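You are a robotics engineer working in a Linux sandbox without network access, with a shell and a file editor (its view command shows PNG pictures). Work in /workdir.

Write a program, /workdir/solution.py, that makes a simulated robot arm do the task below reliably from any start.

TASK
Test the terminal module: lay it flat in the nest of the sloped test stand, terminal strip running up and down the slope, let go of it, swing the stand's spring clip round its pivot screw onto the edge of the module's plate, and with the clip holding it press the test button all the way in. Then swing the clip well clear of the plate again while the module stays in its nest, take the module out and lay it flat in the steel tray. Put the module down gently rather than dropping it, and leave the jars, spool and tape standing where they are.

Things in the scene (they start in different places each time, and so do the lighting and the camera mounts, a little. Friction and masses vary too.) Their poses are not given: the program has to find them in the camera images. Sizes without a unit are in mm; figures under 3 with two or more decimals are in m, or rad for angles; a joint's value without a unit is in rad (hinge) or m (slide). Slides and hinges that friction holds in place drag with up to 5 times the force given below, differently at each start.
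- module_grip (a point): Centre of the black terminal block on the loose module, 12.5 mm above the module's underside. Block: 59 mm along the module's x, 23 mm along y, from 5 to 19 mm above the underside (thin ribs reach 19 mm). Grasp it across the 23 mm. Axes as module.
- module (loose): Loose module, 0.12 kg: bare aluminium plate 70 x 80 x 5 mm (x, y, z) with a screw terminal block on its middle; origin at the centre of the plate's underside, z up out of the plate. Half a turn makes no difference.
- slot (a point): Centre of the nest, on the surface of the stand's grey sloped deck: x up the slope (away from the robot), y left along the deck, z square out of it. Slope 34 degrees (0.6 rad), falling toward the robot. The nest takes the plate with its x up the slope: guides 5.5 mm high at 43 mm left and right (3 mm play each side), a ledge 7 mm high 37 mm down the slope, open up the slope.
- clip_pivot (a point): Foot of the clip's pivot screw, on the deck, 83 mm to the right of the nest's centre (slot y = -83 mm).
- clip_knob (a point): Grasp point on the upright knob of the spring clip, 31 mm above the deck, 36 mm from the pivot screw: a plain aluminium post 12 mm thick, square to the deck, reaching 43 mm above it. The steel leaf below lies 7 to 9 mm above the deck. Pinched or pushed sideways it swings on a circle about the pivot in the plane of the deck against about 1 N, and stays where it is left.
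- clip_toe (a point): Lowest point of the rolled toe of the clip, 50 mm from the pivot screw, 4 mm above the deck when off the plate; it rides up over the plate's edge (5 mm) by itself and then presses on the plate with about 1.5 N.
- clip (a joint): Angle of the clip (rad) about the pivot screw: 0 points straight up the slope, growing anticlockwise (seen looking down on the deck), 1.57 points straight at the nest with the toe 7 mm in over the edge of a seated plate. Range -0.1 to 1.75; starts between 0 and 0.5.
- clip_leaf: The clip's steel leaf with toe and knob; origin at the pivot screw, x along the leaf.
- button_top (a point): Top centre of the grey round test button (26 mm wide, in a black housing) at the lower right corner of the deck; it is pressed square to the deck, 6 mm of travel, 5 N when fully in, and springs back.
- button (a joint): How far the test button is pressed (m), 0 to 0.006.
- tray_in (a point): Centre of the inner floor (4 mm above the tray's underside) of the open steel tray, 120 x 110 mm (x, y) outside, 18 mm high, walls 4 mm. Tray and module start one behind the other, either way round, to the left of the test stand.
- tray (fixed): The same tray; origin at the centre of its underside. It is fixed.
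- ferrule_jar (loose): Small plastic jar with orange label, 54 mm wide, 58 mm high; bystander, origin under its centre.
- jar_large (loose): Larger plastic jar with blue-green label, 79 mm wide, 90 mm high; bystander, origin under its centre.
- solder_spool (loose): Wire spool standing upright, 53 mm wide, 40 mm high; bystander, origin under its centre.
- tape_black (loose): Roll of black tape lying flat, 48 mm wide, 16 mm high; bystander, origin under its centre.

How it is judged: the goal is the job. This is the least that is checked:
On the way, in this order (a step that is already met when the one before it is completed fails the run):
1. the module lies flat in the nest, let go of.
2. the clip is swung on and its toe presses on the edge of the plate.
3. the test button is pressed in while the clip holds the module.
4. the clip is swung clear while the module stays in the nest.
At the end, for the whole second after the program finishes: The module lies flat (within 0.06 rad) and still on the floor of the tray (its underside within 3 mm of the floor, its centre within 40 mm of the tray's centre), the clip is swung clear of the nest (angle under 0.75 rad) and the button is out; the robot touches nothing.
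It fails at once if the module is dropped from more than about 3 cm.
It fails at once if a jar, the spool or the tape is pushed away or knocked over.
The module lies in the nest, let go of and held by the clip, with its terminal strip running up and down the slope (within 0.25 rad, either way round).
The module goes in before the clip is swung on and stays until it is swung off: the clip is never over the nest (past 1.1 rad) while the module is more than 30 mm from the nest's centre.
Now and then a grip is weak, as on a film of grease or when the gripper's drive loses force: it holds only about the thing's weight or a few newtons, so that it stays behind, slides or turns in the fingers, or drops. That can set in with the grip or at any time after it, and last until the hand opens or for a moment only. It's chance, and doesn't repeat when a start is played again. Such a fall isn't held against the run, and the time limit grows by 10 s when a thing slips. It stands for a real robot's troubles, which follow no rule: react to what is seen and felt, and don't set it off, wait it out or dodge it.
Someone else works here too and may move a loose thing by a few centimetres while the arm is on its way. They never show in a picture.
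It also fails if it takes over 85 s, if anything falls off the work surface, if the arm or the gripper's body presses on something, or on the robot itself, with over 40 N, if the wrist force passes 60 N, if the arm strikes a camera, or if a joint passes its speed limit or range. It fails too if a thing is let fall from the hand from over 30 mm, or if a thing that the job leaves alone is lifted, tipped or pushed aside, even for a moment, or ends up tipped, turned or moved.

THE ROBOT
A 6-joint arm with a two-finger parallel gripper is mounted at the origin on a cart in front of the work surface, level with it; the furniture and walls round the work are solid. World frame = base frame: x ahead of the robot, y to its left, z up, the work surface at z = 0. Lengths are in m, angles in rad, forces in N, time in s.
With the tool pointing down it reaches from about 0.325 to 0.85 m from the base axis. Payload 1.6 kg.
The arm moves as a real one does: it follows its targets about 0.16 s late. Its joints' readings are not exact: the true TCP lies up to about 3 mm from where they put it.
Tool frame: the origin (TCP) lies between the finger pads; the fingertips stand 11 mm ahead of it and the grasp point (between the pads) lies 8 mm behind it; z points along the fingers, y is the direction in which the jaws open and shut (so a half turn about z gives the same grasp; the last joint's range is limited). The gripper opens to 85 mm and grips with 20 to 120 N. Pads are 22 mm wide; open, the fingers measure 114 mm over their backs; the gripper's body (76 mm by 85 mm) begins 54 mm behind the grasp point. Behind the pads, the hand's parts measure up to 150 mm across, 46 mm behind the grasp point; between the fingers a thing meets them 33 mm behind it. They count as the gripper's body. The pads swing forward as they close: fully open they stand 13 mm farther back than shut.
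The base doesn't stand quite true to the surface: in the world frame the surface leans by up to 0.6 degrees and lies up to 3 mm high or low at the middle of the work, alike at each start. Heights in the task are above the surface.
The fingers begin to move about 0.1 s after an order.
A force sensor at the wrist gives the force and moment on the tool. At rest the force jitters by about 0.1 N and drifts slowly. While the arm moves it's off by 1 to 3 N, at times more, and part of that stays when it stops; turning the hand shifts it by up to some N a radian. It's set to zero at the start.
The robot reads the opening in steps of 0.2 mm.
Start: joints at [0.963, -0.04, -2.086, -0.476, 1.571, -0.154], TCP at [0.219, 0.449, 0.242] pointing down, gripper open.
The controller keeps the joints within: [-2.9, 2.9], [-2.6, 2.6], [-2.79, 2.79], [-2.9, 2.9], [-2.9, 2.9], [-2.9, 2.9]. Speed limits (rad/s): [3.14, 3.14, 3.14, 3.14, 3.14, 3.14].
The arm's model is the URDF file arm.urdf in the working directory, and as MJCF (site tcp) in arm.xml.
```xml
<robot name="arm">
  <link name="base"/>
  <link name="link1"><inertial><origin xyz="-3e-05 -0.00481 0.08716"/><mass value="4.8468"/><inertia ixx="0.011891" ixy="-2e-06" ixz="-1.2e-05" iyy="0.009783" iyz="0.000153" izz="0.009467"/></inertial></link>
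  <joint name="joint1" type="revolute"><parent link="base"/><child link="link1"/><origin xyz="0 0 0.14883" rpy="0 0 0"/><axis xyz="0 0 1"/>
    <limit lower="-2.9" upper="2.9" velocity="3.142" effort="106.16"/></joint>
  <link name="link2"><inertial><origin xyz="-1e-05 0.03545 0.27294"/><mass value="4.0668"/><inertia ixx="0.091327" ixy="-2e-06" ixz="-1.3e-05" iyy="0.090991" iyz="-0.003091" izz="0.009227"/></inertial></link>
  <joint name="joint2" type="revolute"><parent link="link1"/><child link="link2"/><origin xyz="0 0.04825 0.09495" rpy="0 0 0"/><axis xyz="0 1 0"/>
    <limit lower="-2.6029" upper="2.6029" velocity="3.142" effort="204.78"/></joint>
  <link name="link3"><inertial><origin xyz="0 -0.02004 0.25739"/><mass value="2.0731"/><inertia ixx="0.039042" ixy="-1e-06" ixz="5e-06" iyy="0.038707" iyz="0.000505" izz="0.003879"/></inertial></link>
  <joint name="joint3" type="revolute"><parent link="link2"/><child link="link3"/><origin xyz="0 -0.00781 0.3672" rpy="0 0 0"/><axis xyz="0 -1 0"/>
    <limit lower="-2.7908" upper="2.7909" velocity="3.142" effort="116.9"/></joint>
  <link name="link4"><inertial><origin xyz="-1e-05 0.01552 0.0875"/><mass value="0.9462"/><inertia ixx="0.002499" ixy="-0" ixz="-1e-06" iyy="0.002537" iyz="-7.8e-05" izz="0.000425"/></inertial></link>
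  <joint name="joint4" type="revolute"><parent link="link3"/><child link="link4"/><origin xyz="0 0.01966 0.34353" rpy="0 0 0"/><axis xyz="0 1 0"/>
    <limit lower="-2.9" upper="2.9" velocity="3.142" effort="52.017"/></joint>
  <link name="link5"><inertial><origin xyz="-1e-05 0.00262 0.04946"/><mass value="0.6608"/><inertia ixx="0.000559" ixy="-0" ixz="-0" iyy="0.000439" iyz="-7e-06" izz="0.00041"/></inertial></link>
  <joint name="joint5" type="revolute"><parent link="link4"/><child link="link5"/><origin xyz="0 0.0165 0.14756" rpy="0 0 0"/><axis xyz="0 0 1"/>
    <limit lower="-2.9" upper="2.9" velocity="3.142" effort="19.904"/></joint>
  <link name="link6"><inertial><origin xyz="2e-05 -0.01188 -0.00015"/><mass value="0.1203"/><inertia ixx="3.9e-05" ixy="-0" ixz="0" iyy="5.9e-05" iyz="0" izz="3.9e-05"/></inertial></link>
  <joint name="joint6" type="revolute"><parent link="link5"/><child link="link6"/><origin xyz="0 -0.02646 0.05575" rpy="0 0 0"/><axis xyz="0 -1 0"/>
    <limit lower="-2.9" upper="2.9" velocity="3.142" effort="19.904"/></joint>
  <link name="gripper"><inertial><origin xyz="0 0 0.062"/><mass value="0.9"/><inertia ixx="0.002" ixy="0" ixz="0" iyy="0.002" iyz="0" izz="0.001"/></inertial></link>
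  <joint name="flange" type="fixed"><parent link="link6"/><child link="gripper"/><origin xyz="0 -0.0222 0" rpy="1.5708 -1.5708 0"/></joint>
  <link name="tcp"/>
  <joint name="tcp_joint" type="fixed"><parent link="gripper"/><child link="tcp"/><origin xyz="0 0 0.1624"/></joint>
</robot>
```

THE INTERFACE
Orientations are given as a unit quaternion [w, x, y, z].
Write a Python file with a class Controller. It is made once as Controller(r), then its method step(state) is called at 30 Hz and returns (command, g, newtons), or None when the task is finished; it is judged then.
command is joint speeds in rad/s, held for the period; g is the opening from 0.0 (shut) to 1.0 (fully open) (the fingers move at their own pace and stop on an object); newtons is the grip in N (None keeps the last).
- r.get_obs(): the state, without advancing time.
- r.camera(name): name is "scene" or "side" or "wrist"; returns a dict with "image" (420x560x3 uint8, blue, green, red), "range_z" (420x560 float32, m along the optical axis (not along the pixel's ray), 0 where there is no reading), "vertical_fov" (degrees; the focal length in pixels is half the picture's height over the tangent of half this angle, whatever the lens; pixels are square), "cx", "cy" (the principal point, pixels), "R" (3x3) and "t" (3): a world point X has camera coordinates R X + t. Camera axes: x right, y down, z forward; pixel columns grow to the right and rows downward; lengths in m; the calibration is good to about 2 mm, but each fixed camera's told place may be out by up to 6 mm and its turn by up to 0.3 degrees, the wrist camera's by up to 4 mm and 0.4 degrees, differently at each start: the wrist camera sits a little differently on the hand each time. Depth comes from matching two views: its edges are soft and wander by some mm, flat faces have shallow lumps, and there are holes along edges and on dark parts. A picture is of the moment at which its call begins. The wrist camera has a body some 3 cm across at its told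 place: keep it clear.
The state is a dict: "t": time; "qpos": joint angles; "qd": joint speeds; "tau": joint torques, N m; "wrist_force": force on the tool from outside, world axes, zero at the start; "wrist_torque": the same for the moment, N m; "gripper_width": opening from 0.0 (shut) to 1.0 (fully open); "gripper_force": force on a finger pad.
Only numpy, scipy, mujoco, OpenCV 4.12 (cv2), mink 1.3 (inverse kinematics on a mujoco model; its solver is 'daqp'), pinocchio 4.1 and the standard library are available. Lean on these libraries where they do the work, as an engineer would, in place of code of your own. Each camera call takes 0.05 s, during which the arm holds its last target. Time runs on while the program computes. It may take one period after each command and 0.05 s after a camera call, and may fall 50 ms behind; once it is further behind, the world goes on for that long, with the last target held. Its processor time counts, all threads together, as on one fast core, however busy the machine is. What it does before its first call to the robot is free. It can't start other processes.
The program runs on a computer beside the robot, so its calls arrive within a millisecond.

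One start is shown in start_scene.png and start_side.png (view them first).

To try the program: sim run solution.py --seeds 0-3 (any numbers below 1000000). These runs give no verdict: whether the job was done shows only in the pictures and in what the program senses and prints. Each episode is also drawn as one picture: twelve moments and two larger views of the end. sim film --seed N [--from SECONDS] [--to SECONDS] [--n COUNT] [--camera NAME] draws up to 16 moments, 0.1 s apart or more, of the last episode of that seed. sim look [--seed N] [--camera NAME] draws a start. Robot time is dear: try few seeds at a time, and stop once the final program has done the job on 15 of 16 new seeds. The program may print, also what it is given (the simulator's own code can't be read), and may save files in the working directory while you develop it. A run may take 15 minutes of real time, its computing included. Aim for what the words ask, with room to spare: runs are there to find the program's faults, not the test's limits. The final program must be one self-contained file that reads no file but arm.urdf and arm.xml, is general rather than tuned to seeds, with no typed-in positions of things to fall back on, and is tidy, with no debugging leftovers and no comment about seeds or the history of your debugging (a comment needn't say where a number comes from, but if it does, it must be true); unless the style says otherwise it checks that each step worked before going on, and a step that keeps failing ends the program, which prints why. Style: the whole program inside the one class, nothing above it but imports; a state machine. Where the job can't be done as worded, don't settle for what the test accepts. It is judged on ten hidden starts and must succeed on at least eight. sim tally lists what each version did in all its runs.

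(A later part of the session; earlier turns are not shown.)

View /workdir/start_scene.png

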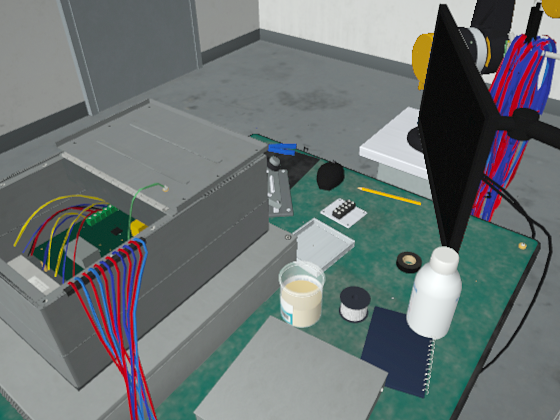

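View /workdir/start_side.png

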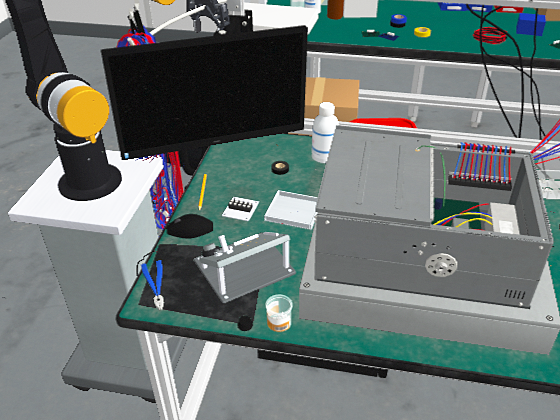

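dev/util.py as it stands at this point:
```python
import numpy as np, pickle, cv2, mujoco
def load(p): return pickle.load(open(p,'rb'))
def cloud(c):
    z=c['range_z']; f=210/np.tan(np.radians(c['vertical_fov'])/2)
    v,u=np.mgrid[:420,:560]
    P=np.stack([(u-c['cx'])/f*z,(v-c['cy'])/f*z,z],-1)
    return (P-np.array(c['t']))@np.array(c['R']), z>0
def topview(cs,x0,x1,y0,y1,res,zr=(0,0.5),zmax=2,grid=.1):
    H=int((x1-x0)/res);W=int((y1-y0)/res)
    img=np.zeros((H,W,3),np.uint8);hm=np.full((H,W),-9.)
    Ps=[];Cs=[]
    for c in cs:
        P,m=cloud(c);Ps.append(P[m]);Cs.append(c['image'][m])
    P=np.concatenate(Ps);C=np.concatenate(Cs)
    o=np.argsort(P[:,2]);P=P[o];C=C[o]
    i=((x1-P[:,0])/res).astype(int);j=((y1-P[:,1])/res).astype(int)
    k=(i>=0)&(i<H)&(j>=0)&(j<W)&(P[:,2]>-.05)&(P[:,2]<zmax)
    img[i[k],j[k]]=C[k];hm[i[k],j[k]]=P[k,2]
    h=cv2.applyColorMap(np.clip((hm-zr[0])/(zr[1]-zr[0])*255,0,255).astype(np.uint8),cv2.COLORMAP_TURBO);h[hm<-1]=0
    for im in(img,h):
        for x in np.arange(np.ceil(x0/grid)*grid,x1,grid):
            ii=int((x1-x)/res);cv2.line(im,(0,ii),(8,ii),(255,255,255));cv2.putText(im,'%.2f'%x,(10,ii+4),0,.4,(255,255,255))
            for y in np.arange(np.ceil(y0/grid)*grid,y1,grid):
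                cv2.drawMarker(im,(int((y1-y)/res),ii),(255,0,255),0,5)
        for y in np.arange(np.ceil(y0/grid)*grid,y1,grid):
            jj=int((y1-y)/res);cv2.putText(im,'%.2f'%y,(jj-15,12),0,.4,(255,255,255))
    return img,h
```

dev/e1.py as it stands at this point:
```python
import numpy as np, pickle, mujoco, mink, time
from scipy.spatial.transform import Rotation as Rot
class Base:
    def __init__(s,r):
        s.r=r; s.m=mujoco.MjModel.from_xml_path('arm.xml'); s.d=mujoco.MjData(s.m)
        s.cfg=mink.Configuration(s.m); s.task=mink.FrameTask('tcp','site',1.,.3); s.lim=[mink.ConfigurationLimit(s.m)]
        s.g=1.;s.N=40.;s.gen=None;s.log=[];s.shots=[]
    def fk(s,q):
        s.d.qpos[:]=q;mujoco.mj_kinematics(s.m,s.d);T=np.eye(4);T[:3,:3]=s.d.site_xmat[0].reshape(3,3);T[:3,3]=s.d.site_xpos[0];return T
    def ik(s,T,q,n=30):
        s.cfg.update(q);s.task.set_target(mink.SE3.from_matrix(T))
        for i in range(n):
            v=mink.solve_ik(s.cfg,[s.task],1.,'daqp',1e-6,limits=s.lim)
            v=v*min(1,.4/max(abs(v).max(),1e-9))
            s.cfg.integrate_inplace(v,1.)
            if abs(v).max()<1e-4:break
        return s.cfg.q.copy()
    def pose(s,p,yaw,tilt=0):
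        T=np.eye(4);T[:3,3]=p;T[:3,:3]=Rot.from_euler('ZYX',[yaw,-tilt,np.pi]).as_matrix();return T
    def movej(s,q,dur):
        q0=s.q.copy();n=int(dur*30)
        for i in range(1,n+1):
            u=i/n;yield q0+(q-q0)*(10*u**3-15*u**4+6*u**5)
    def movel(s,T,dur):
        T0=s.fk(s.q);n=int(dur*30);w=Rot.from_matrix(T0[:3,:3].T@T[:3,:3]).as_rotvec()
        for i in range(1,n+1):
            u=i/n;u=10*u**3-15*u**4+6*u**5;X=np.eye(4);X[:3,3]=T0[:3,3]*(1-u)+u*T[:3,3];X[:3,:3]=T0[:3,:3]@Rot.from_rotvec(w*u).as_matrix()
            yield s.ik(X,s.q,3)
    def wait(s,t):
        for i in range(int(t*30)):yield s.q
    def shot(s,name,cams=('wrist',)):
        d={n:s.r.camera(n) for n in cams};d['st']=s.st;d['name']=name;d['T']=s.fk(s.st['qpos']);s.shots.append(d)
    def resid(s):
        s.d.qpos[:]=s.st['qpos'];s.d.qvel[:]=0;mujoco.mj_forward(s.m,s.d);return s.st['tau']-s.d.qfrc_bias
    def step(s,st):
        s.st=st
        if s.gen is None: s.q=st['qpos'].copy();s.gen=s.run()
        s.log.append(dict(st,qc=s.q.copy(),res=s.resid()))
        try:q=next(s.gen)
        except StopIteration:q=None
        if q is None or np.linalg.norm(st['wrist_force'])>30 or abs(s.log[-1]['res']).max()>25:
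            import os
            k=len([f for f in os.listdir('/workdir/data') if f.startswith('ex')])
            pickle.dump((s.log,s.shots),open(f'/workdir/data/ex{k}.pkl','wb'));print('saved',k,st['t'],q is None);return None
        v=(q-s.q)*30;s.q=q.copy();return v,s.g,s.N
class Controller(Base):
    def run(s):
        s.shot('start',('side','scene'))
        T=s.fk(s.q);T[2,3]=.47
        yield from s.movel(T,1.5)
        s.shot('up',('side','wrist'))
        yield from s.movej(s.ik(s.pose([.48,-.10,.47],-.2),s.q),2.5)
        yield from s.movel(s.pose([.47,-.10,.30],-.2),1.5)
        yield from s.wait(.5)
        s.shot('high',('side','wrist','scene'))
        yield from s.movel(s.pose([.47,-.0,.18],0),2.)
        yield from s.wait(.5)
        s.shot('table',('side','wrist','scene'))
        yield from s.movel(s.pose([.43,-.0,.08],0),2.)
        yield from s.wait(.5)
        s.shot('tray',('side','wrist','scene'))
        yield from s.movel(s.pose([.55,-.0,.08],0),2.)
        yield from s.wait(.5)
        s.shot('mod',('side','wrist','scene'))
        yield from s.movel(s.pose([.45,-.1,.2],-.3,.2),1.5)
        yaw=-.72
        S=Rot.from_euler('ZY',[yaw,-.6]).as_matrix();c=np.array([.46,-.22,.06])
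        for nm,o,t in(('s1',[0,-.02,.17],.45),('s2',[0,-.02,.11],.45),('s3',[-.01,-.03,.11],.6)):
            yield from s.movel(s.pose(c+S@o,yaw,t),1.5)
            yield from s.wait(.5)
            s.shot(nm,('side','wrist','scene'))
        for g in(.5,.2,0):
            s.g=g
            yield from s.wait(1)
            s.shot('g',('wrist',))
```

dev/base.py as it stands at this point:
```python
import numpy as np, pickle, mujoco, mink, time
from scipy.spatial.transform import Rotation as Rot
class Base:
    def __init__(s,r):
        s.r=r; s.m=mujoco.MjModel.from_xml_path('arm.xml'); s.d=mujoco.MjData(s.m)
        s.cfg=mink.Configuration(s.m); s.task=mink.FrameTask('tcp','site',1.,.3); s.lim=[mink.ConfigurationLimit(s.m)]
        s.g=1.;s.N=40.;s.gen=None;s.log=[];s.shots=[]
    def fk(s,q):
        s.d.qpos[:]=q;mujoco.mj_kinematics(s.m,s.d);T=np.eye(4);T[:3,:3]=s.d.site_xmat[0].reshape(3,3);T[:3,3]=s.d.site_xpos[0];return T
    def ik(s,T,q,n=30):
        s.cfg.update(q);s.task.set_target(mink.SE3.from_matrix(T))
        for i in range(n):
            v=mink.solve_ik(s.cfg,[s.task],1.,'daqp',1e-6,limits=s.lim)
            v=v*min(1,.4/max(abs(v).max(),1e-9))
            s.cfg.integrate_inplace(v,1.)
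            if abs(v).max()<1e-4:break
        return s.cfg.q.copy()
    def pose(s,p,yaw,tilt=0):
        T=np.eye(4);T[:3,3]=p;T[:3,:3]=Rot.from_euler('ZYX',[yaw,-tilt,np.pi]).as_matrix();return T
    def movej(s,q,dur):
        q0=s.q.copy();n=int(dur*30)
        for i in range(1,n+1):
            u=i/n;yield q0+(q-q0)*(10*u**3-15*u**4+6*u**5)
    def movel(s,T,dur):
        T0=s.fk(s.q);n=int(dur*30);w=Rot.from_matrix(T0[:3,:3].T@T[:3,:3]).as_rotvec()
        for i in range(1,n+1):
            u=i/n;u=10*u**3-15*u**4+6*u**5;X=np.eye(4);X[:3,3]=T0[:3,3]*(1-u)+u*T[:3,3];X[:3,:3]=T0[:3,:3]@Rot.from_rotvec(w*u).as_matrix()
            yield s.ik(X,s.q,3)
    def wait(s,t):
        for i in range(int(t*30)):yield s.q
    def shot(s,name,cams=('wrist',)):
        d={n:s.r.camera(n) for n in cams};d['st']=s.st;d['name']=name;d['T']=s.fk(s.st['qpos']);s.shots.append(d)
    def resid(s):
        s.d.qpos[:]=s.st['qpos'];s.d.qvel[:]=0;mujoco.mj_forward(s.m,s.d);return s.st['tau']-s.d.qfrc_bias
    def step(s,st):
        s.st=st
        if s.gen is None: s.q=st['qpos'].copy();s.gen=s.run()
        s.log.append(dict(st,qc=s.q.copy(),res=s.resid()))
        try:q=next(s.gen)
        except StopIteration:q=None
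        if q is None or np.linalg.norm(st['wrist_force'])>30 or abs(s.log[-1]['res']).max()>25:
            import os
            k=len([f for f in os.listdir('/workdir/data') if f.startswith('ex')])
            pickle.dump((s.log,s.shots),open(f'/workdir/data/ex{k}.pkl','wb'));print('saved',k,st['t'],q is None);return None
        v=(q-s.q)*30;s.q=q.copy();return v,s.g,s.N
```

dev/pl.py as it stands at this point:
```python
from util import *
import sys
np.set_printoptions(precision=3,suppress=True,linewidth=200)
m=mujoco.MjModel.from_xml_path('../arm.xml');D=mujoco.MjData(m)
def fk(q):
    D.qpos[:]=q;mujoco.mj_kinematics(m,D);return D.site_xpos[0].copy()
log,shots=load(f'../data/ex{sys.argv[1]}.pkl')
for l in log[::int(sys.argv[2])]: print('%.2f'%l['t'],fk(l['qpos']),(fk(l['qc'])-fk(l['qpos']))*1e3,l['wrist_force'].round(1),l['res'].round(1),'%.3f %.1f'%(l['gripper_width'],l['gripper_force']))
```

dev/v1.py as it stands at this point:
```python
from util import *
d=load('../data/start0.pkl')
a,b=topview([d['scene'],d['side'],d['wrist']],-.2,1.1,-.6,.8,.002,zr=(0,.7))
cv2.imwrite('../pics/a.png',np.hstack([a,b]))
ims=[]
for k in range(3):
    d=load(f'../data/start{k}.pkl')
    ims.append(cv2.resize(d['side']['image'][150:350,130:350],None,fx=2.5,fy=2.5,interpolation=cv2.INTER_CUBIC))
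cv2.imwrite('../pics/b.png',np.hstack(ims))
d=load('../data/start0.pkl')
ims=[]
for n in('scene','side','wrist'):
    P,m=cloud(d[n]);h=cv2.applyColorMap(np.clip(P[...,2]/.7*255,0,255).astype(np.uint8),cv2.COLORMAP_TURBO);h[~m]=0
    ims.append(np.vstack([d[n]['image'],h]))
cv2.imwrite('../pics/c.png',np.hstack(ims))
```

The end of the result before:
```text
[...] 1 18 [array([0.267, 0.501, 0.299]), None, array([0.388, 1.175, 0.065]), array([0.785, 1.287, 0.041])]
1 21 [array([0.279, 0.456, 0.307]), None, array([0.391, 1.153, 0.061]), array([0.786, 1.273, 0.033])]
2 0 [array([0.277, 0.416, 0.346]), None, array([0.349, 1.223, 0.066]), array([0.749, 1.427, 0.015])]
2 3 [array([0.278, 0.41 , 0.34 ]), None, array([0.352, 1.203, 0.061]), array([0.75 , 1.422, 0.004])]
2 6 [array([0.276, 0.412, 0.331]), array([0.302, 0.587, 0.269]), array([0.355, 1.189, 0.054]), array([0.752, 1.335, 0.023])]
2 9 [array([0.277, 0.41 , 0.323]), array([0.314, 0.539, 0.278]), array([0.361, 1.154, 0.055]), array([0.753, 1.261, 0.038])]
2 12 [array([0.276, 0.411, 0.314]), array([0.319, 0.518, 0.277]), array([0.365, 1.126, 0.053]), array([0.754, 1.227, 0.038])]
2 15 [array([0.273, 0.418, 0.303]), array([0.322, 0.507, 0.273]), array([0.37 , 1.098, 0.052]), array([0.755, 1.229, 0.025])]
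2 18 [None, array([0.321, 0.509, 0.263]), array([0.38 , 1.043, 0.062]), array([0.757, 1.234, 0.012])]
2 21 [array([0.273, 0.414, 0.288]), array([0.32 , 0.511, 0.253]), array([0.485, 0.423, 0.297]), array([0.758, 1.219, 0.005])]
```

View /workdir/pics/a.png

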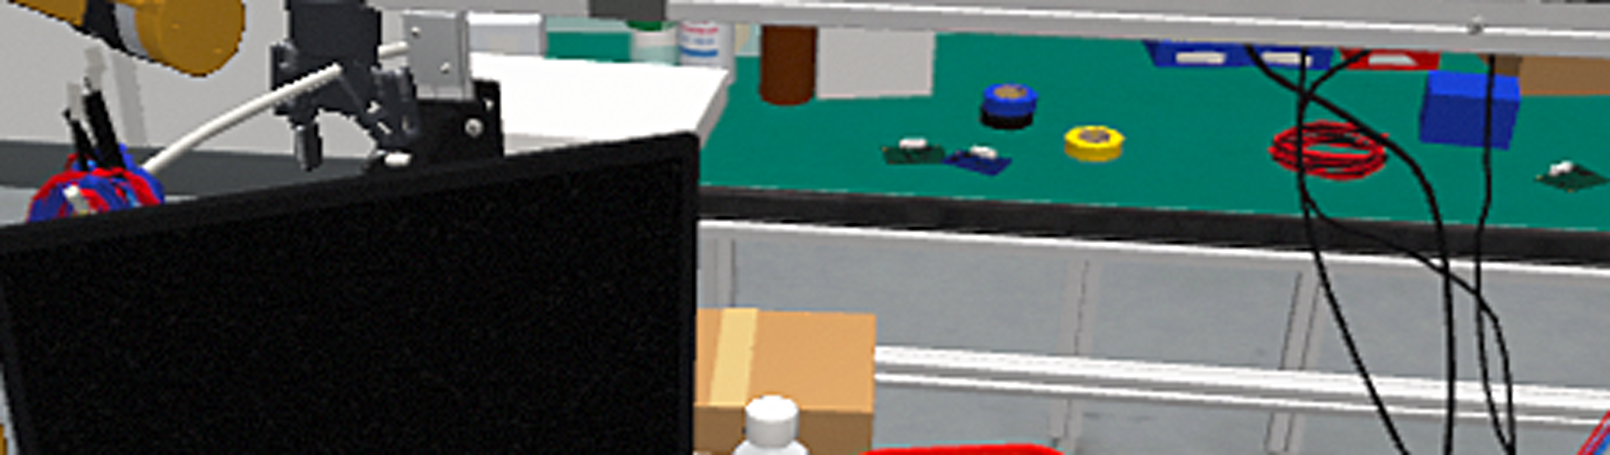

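```bash
cd /workdir/dev; python - <<'E'
s=open('e1.txt').read()
s=s.replace("""        T=s.fk(s.q);T[2,3]=.47
        yield from s.movel(T,1.5)
""","""        T=s.fk(s.q);T[:3,3]=[.165,.41,.27]
        yield from s.movel(T,1.5)
        s.shot('out',('side','wrist'))
        T[:3,3]=[.14,.34,.46]
        yield from s.movel(T,2.5)
        yield from s.wait(.3)
""").replace("""        yield from s.movej(s.ik(s.pose([.48,-.10,.47],-.2),s.q),2.5)
""","""        for i in range(3):
            q=s.q.copy();q[0]-=.47;q[5]*=.5
            yield from s.movej(q,1.5)
            yield from s.wait(.3)
            s.shot('sw',('side','wrist'))
        yield from s.movej(s.ik(s.pose([.46,-.12,.42],-.2),s.q),1.5)
""")
open('e1.txt','w').write(s)
E
sed -i "s/>30 or abs(s.log\[-1\]\['res'\]).max()>25/>15 or abs(s.log[-1]['res']).max()>18/" base.py
cat base.py e1.txt > e1.py; cd ..; sim run dev/e1.py --seeds 0
```

```text
seed 0: stopped at 17.08 s: the arm or the gripper's body pressed on something with over 40 N (arm wrist1 on monitor_c3) (17.08 s)
  peaks (forces smoothed over 0.04 s; joint_speed as a share of its limit): {'wrist_N': 0.92, 'joint_speed': 0.18}
seed 0 drawn, picture: /workdir/pics/film_5_0.png
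1 run
```

View /workdir/pics/film_5_0.png

```bash
cd /workdir; ls data; sim film --seed 0 --camera side --n 12
```

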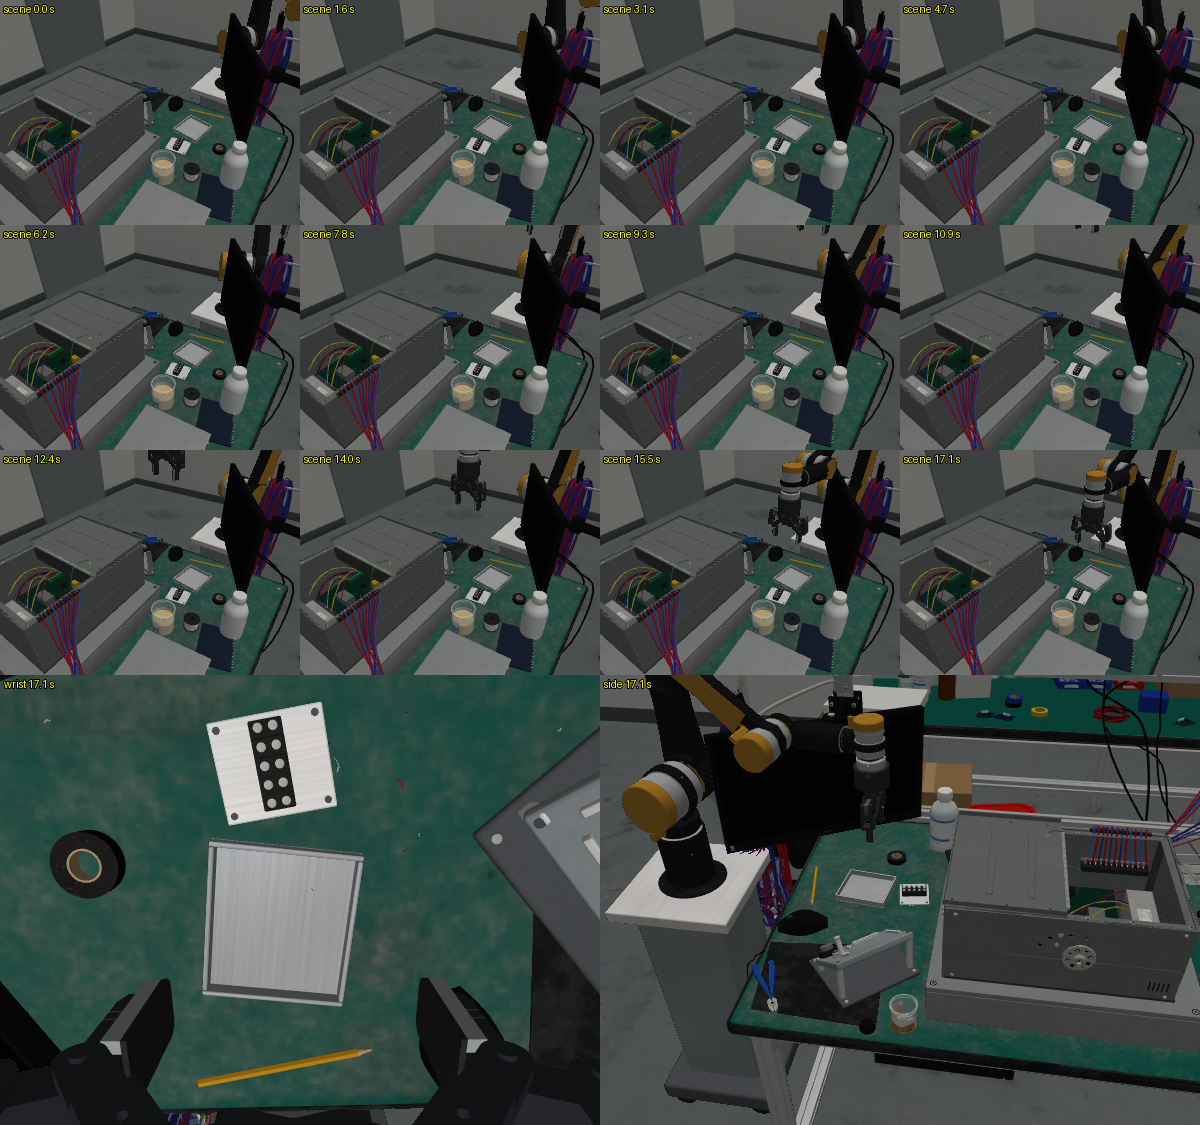

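```text
ex0.pkl
start0.pkl
start1.pkl
start2.pkl
picture: /workdir/pics/part_1_0.png
```

```bash
cd /workdir/dev; python - <<'E'
s=open('base.py').read()
s=s.replace("s.shots.append(d)","s.shots.append(d);pickle.dump(d,open(f'/workdir/data/{s.TAG}_{len(s.shots):02d}_{name}.pkl','wb'))")
open('base.py','w').write(s)
E
cat > e1.txt <<'E'
class Controller(Base):
    TAG='a'
    def run(s):
        ALL=('side','wrist','scene')
        s.shot('start',ALL)
        T=s.fk(s.q);T[:3,3]=[.165,.41,.27]
        yield from s.movel(T,1.)
        T[:3,3]=[.14,.34,.46]
        yield from s.movel(T,1.2)
        yield from s.wait(.3)
        s.shot('up',ALL)
        for i in range(4):
            q=s.q.copy();q[0]-=.35;q[5]*=.5
            yield from s.movej(q,.8)
            yield from s.wait(.4)
            s.shot('sw',ALL)
        yield from s.movej(s.ik(s.pose([.46,-.12,.40],-.2),s.q),1.2)
        yield from s.movel(s.pose([.50,-.08,.26],-.1),1.2)
        yield from s.wait(.5)
        s.shot('high',ALL)
        yield from s.movel(s.pose([.52,-.06,.15],-.1),1.2)
        yield from s.wait(.5)
        s.shot('table',ALL)
        yield from s.movel(s.pose([.45,-.15,.22],-.5,.1),1.5)
        yield from s.wait(.5)
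        s.shot('s0',ALL)
        yaw=-.72
        S=Rot.from_euler('ZY',[yaw,-.6]).as_matrix();c=np.array([.46,-.22,.06])
        for nm,o,t in(('s1',[0,-.02,.17],.3),('s2',[0,-.02,.11],.45),('s3',[0,-.03,.10],.6)):
            yield from s.movel(s.pose(c+S@o,yaw,t),1.2)
            yield from s.wait(.5)
            s.shot(nm,ALL)
        for g in(.5,.2,0):
            s.g=g
            yield from s.wait(1)
            s.shot('g',('wrist','side'))
        s.g=1
        yield from s.movel(s.pose([.42,-.25,.22],-.6,0),1.2)
        for p,y in(([.36,-.33,.15],-.7),([.28,-.36,.16],-.9)):
            yield from s.movel(s.pose(p,y,0),1.2)
            yield from s.wait(.5)
            s.shot('arm',ALL)
E
cat base.py e1.txt > e1.py; cd ..; sim run dev/e1.py --seeds 1; ls data
```

```text
seed 1: stopped at 16.26 s: the arm or the gripper's body pressed on something with over 40 N (arm wrist1 on monitor_c3) (16.26 s)
  peaks (forces smoothed over 0.04 s; joint_speed as a share of its limit): {'wrist_N': 3.45, 'joint_speed': 0.31}
seed 1 drawn, picture: /workdir/pics/film_6_1.png
1 run
a_01_start.pkl
a_02_up.pkl
a_03_sw.pkl
a_04_sw.pkl
a_05_sw.pkl
a_06_sw.pkl
a_07_high.pkl
a_08_table.pkl
a_09_s0.pkl
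ex0.pkl
start0.pkl
start1.pkl
start2.pkl
```

```bash
cd /workdir/dev; cat > v5.py <<'E'
from util import *
import glob
fs=sorted(glob.glob('../data/a_*.pkl'))
ims=[]
for f in fs[1:]:
    d=load(f);ims.append(np.vstack([cv2.resize(d[n]['image'],(420,315)) for n in('wrist','side','scene')]))
cv2.imwrite('../pics/a.png',np.hstack(ims[:4]));cv2.imwrite('../pics/b.png',np.hstack(ims[4:]))
E
python v5.py
```

View /workdir/pics/a.png

View /workdir/pics/b.png

View /workdir/pics/film_6_1.png

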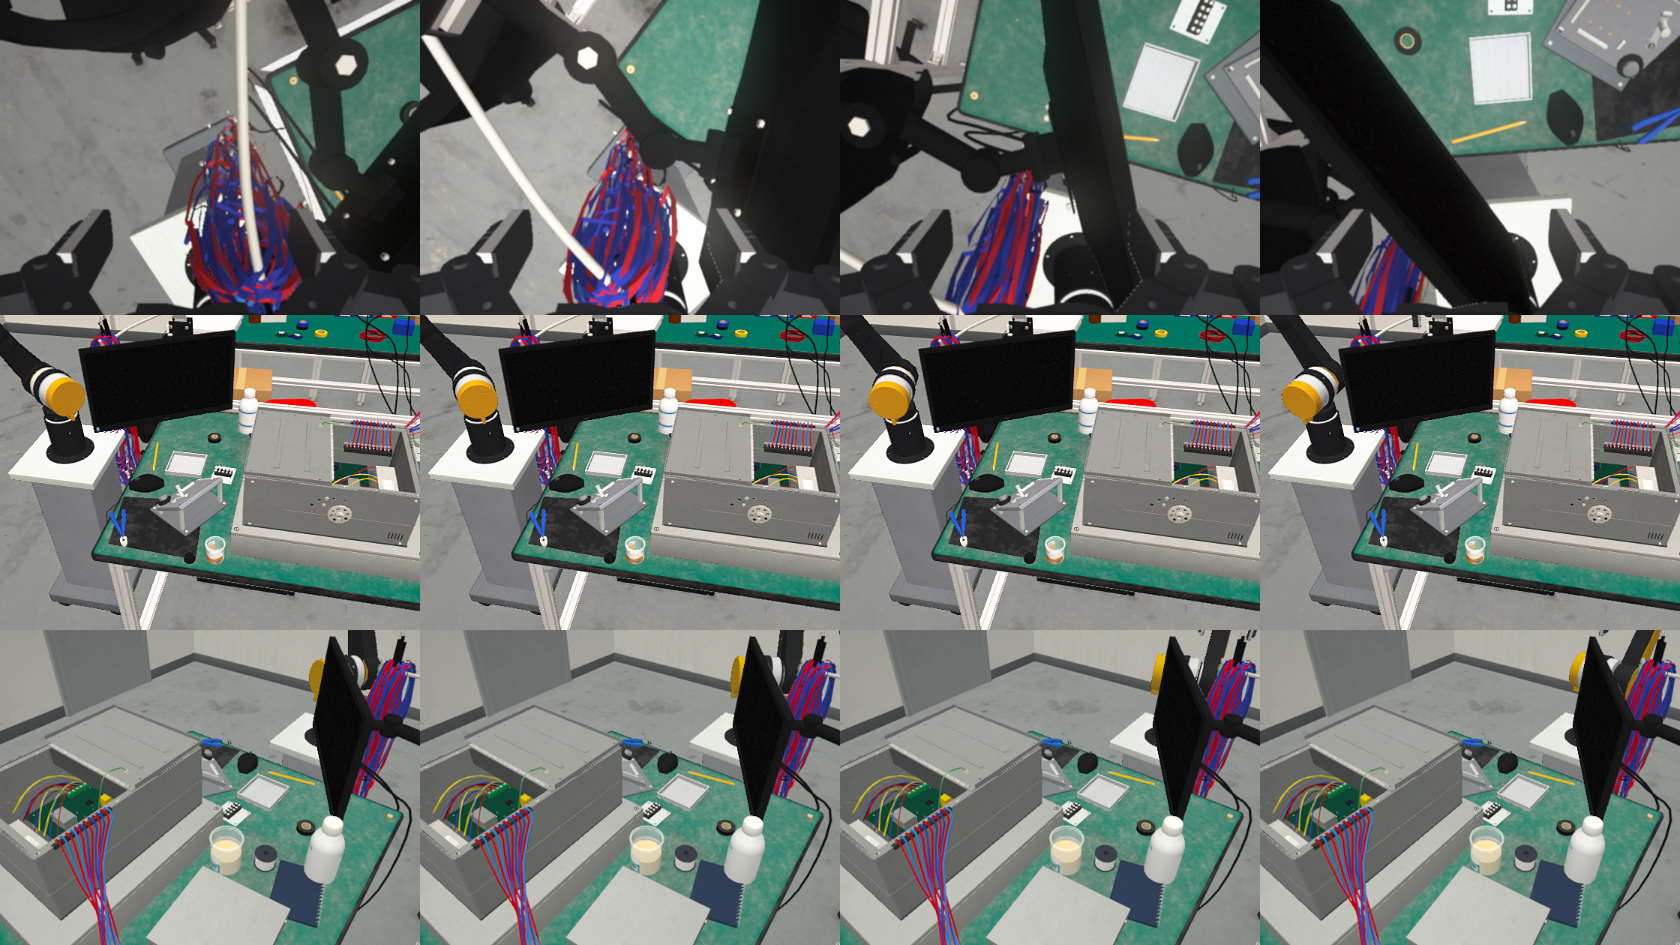

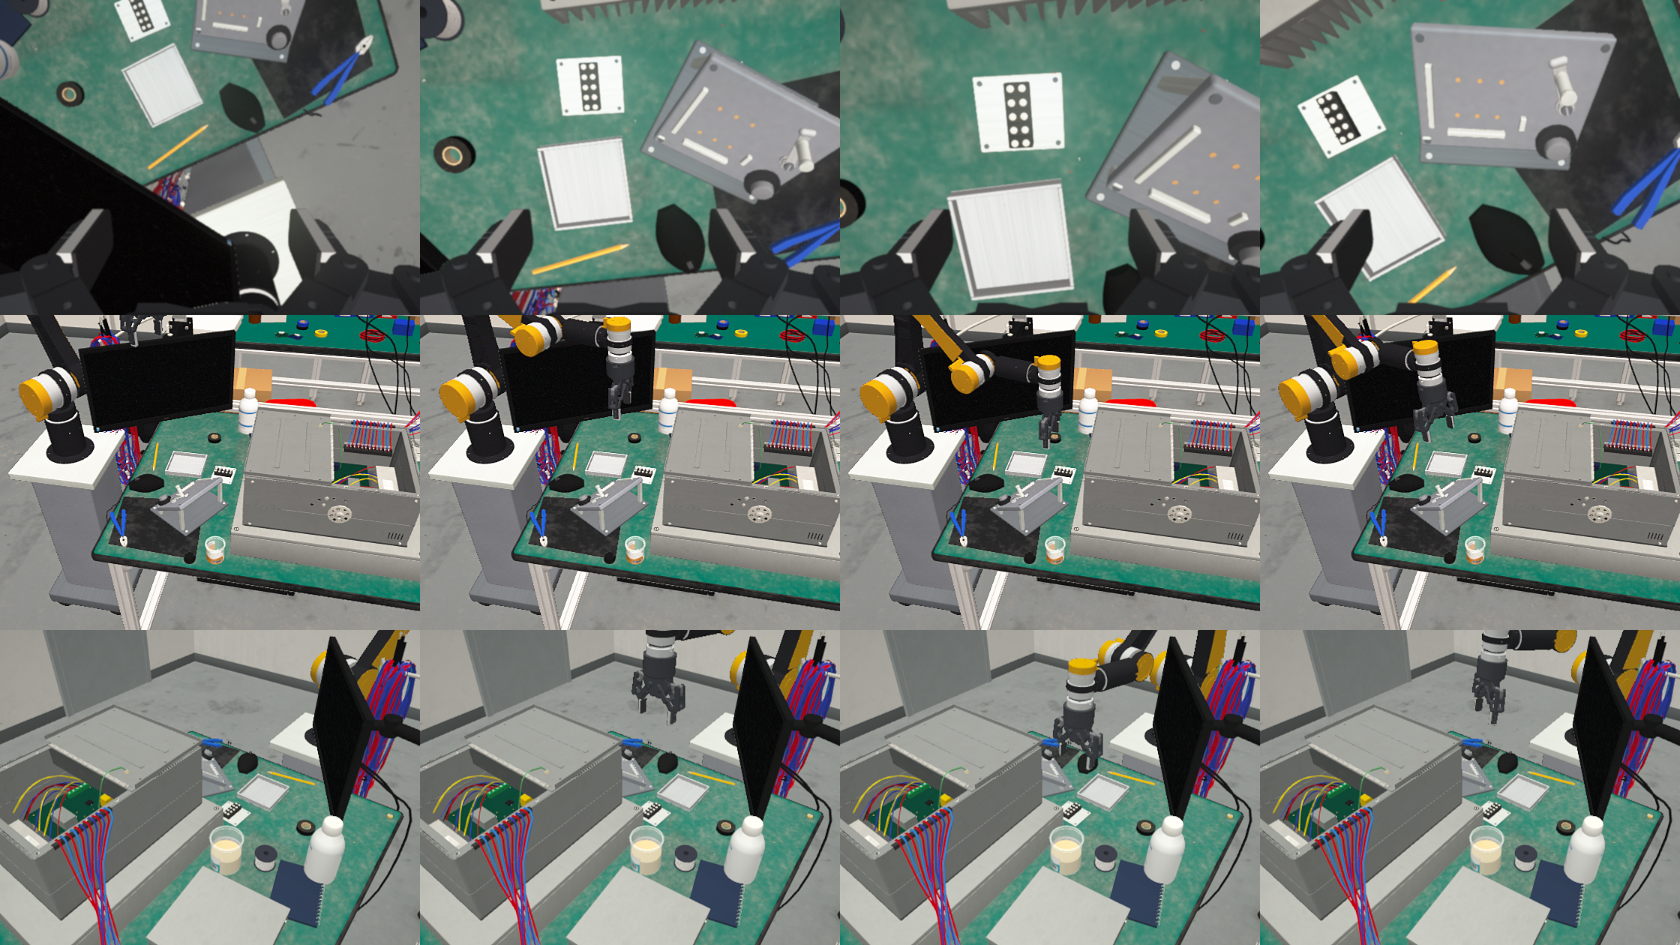

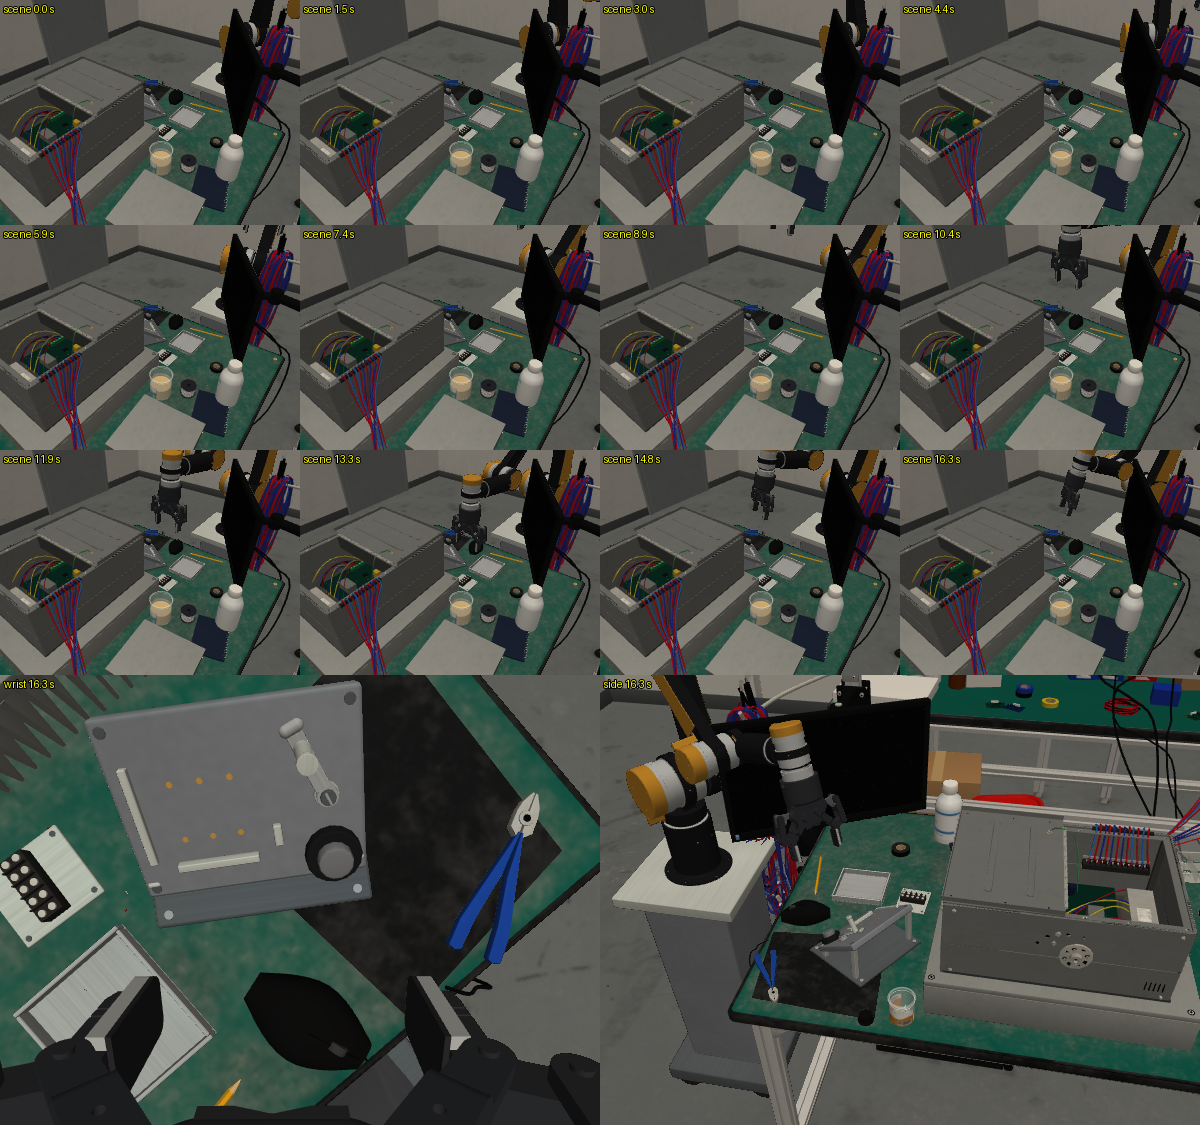

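```bash
cd /workdir/dev; cat >> util.py <<'E'
def clean(c,th=.02):
    P,ok=cloud(c);z=c['range_z']
    ok&=(cv2.dilate(z,np.ones((5,5)))-cv2.erode(np.where(ok,z,99).astype('f4'),np.ones((5,5))))<th*np.maximum(z,.3)/.5
    return P[ok],c['image'][ok]
def scat(P,C,ax,ay,x0,x1,y0,y1,res,g=.05):
    W=int((x1-x0)/res);H=int((y1-y0)/res)
    im=np.full((H,W,3),(255,200,200),np.uint8)
    for z in np.arange(np.ceil(y0/g)*g,y1,g):
        i=int((y1-z)/res);cv2.line(im,(0,i),(W,i),(230,160,160));cv2.putText(im,'%.2f'%z,(0,i),0,.35,(0,0,255))
    for z in np.arange(np.ceil(x0/g)*g,x1,g):
        j=int((z-x0)/res);cv2.line(im,(j,0),(j,H),(230,160,160));cv2.putText(im,'%.2f'%z,(j,H-5),0,.35,(0,0,255))
    i=((y1-P[:,ay])/res).astype(int);j=((P[:,ax]-x0)/res).astype(int);k=(i>=0)&(i<H)&(j>=0)&(j<W)
    im[i[k],j[k]]=C[k];return im
E
cat > v6.py <<'E'
from util import *
import glob
fs=sorted(glob.glob('../data/a_*.pkl'));ds=[load(f) for f in fs]
a=np.array([.126,-.01,0]);u=np.array([.873,.488,0]);n=np.array([-u[1],u[0],0]);B=np.array([u,n,[0,0,1]])
out=[]
for cams,sel in((('wrist',),ds[1:]),(('side','scene'),ds[:2])):
    P,C=map(np.concatenate,zip(*[clean(d[c]) for d in sel for c in cams]))
    Q=(P-a)@B.T;k=(Q[:,2]>.06)&(Q[:,2]<.42)&(abs(Q[:,1]-.02)<.1)
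    Q=Q[k];C=C[k]
    out.append(np.hstack([np.vstack([scat(Q,C,0,1,-.05,.55,-.08,.12,.0007),scat(Q,C,0,2,-.05,.55,.05,.42,.0007)])[:812],np.pad(scat(Q,C,1,2,-.08,.12,.05,.42,.0007),((284,0),(0,0),(0,0)))[:812]]))
cv2.imwrite('../pics/a.png',out[0]);cv2.imwrite('../pics/b.png',out[1])
m=mujoco.MjModel.from_xml_path('../arm.xml');D=mujoco.MjData(m)
rows=[]
for b,(z0,z1) in((1,(-.05,.2)),(2,(-.08,.3)),(3,(.1,.42)),(4,(-.08,.28))):
    Qs=[];Cs=[]
    for d in ds:
        D.qpos[:]=d['st']['qpos'];mujoco.mj_kinematics(m,D)
        for c in('side','scene'):
            P,C=clean(d[c],.012);Q=(P-a)@B.T
            k=~((abs(Q[:,1]-.01)<.04)&(Q[:,0]>-.015)&(Q[:,2]<.4))&(P[:,2]>.1)&~((np.hypot(P[:,0]-.14,P[:,1]-.18)<.08))
            Q=(P-D.xpos[b])@D.xmat[b].reshape(3,3)
            k&=(abs(Q[:,0])<.075)&(abs(Q[:,1])<.14)
            Qs.append(Q[k]);Cs.append(C[k])
    Q=np.concatenate(Qs);C=np.concatenate(Cs)
    rows.append(np.hstack([scat(Q,C,1,2,-.14,.14,z0,z0+.4,.001),scat(Q,C,0,2,-.075,.075,z0,z0+.4,.001)])[:398])
cv2.imwrite('../pics/c.png',cv2.resize(np.vstack([np.hstack(rows[:2]),np.hstack(rows[2:])]),None,fx=1.5,fy=1.5,interpolation=0))
E
python v6.py
```

View /workdir/pics/a.png

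View /workdir/pics/b.png

View /workdir/pics/c.png

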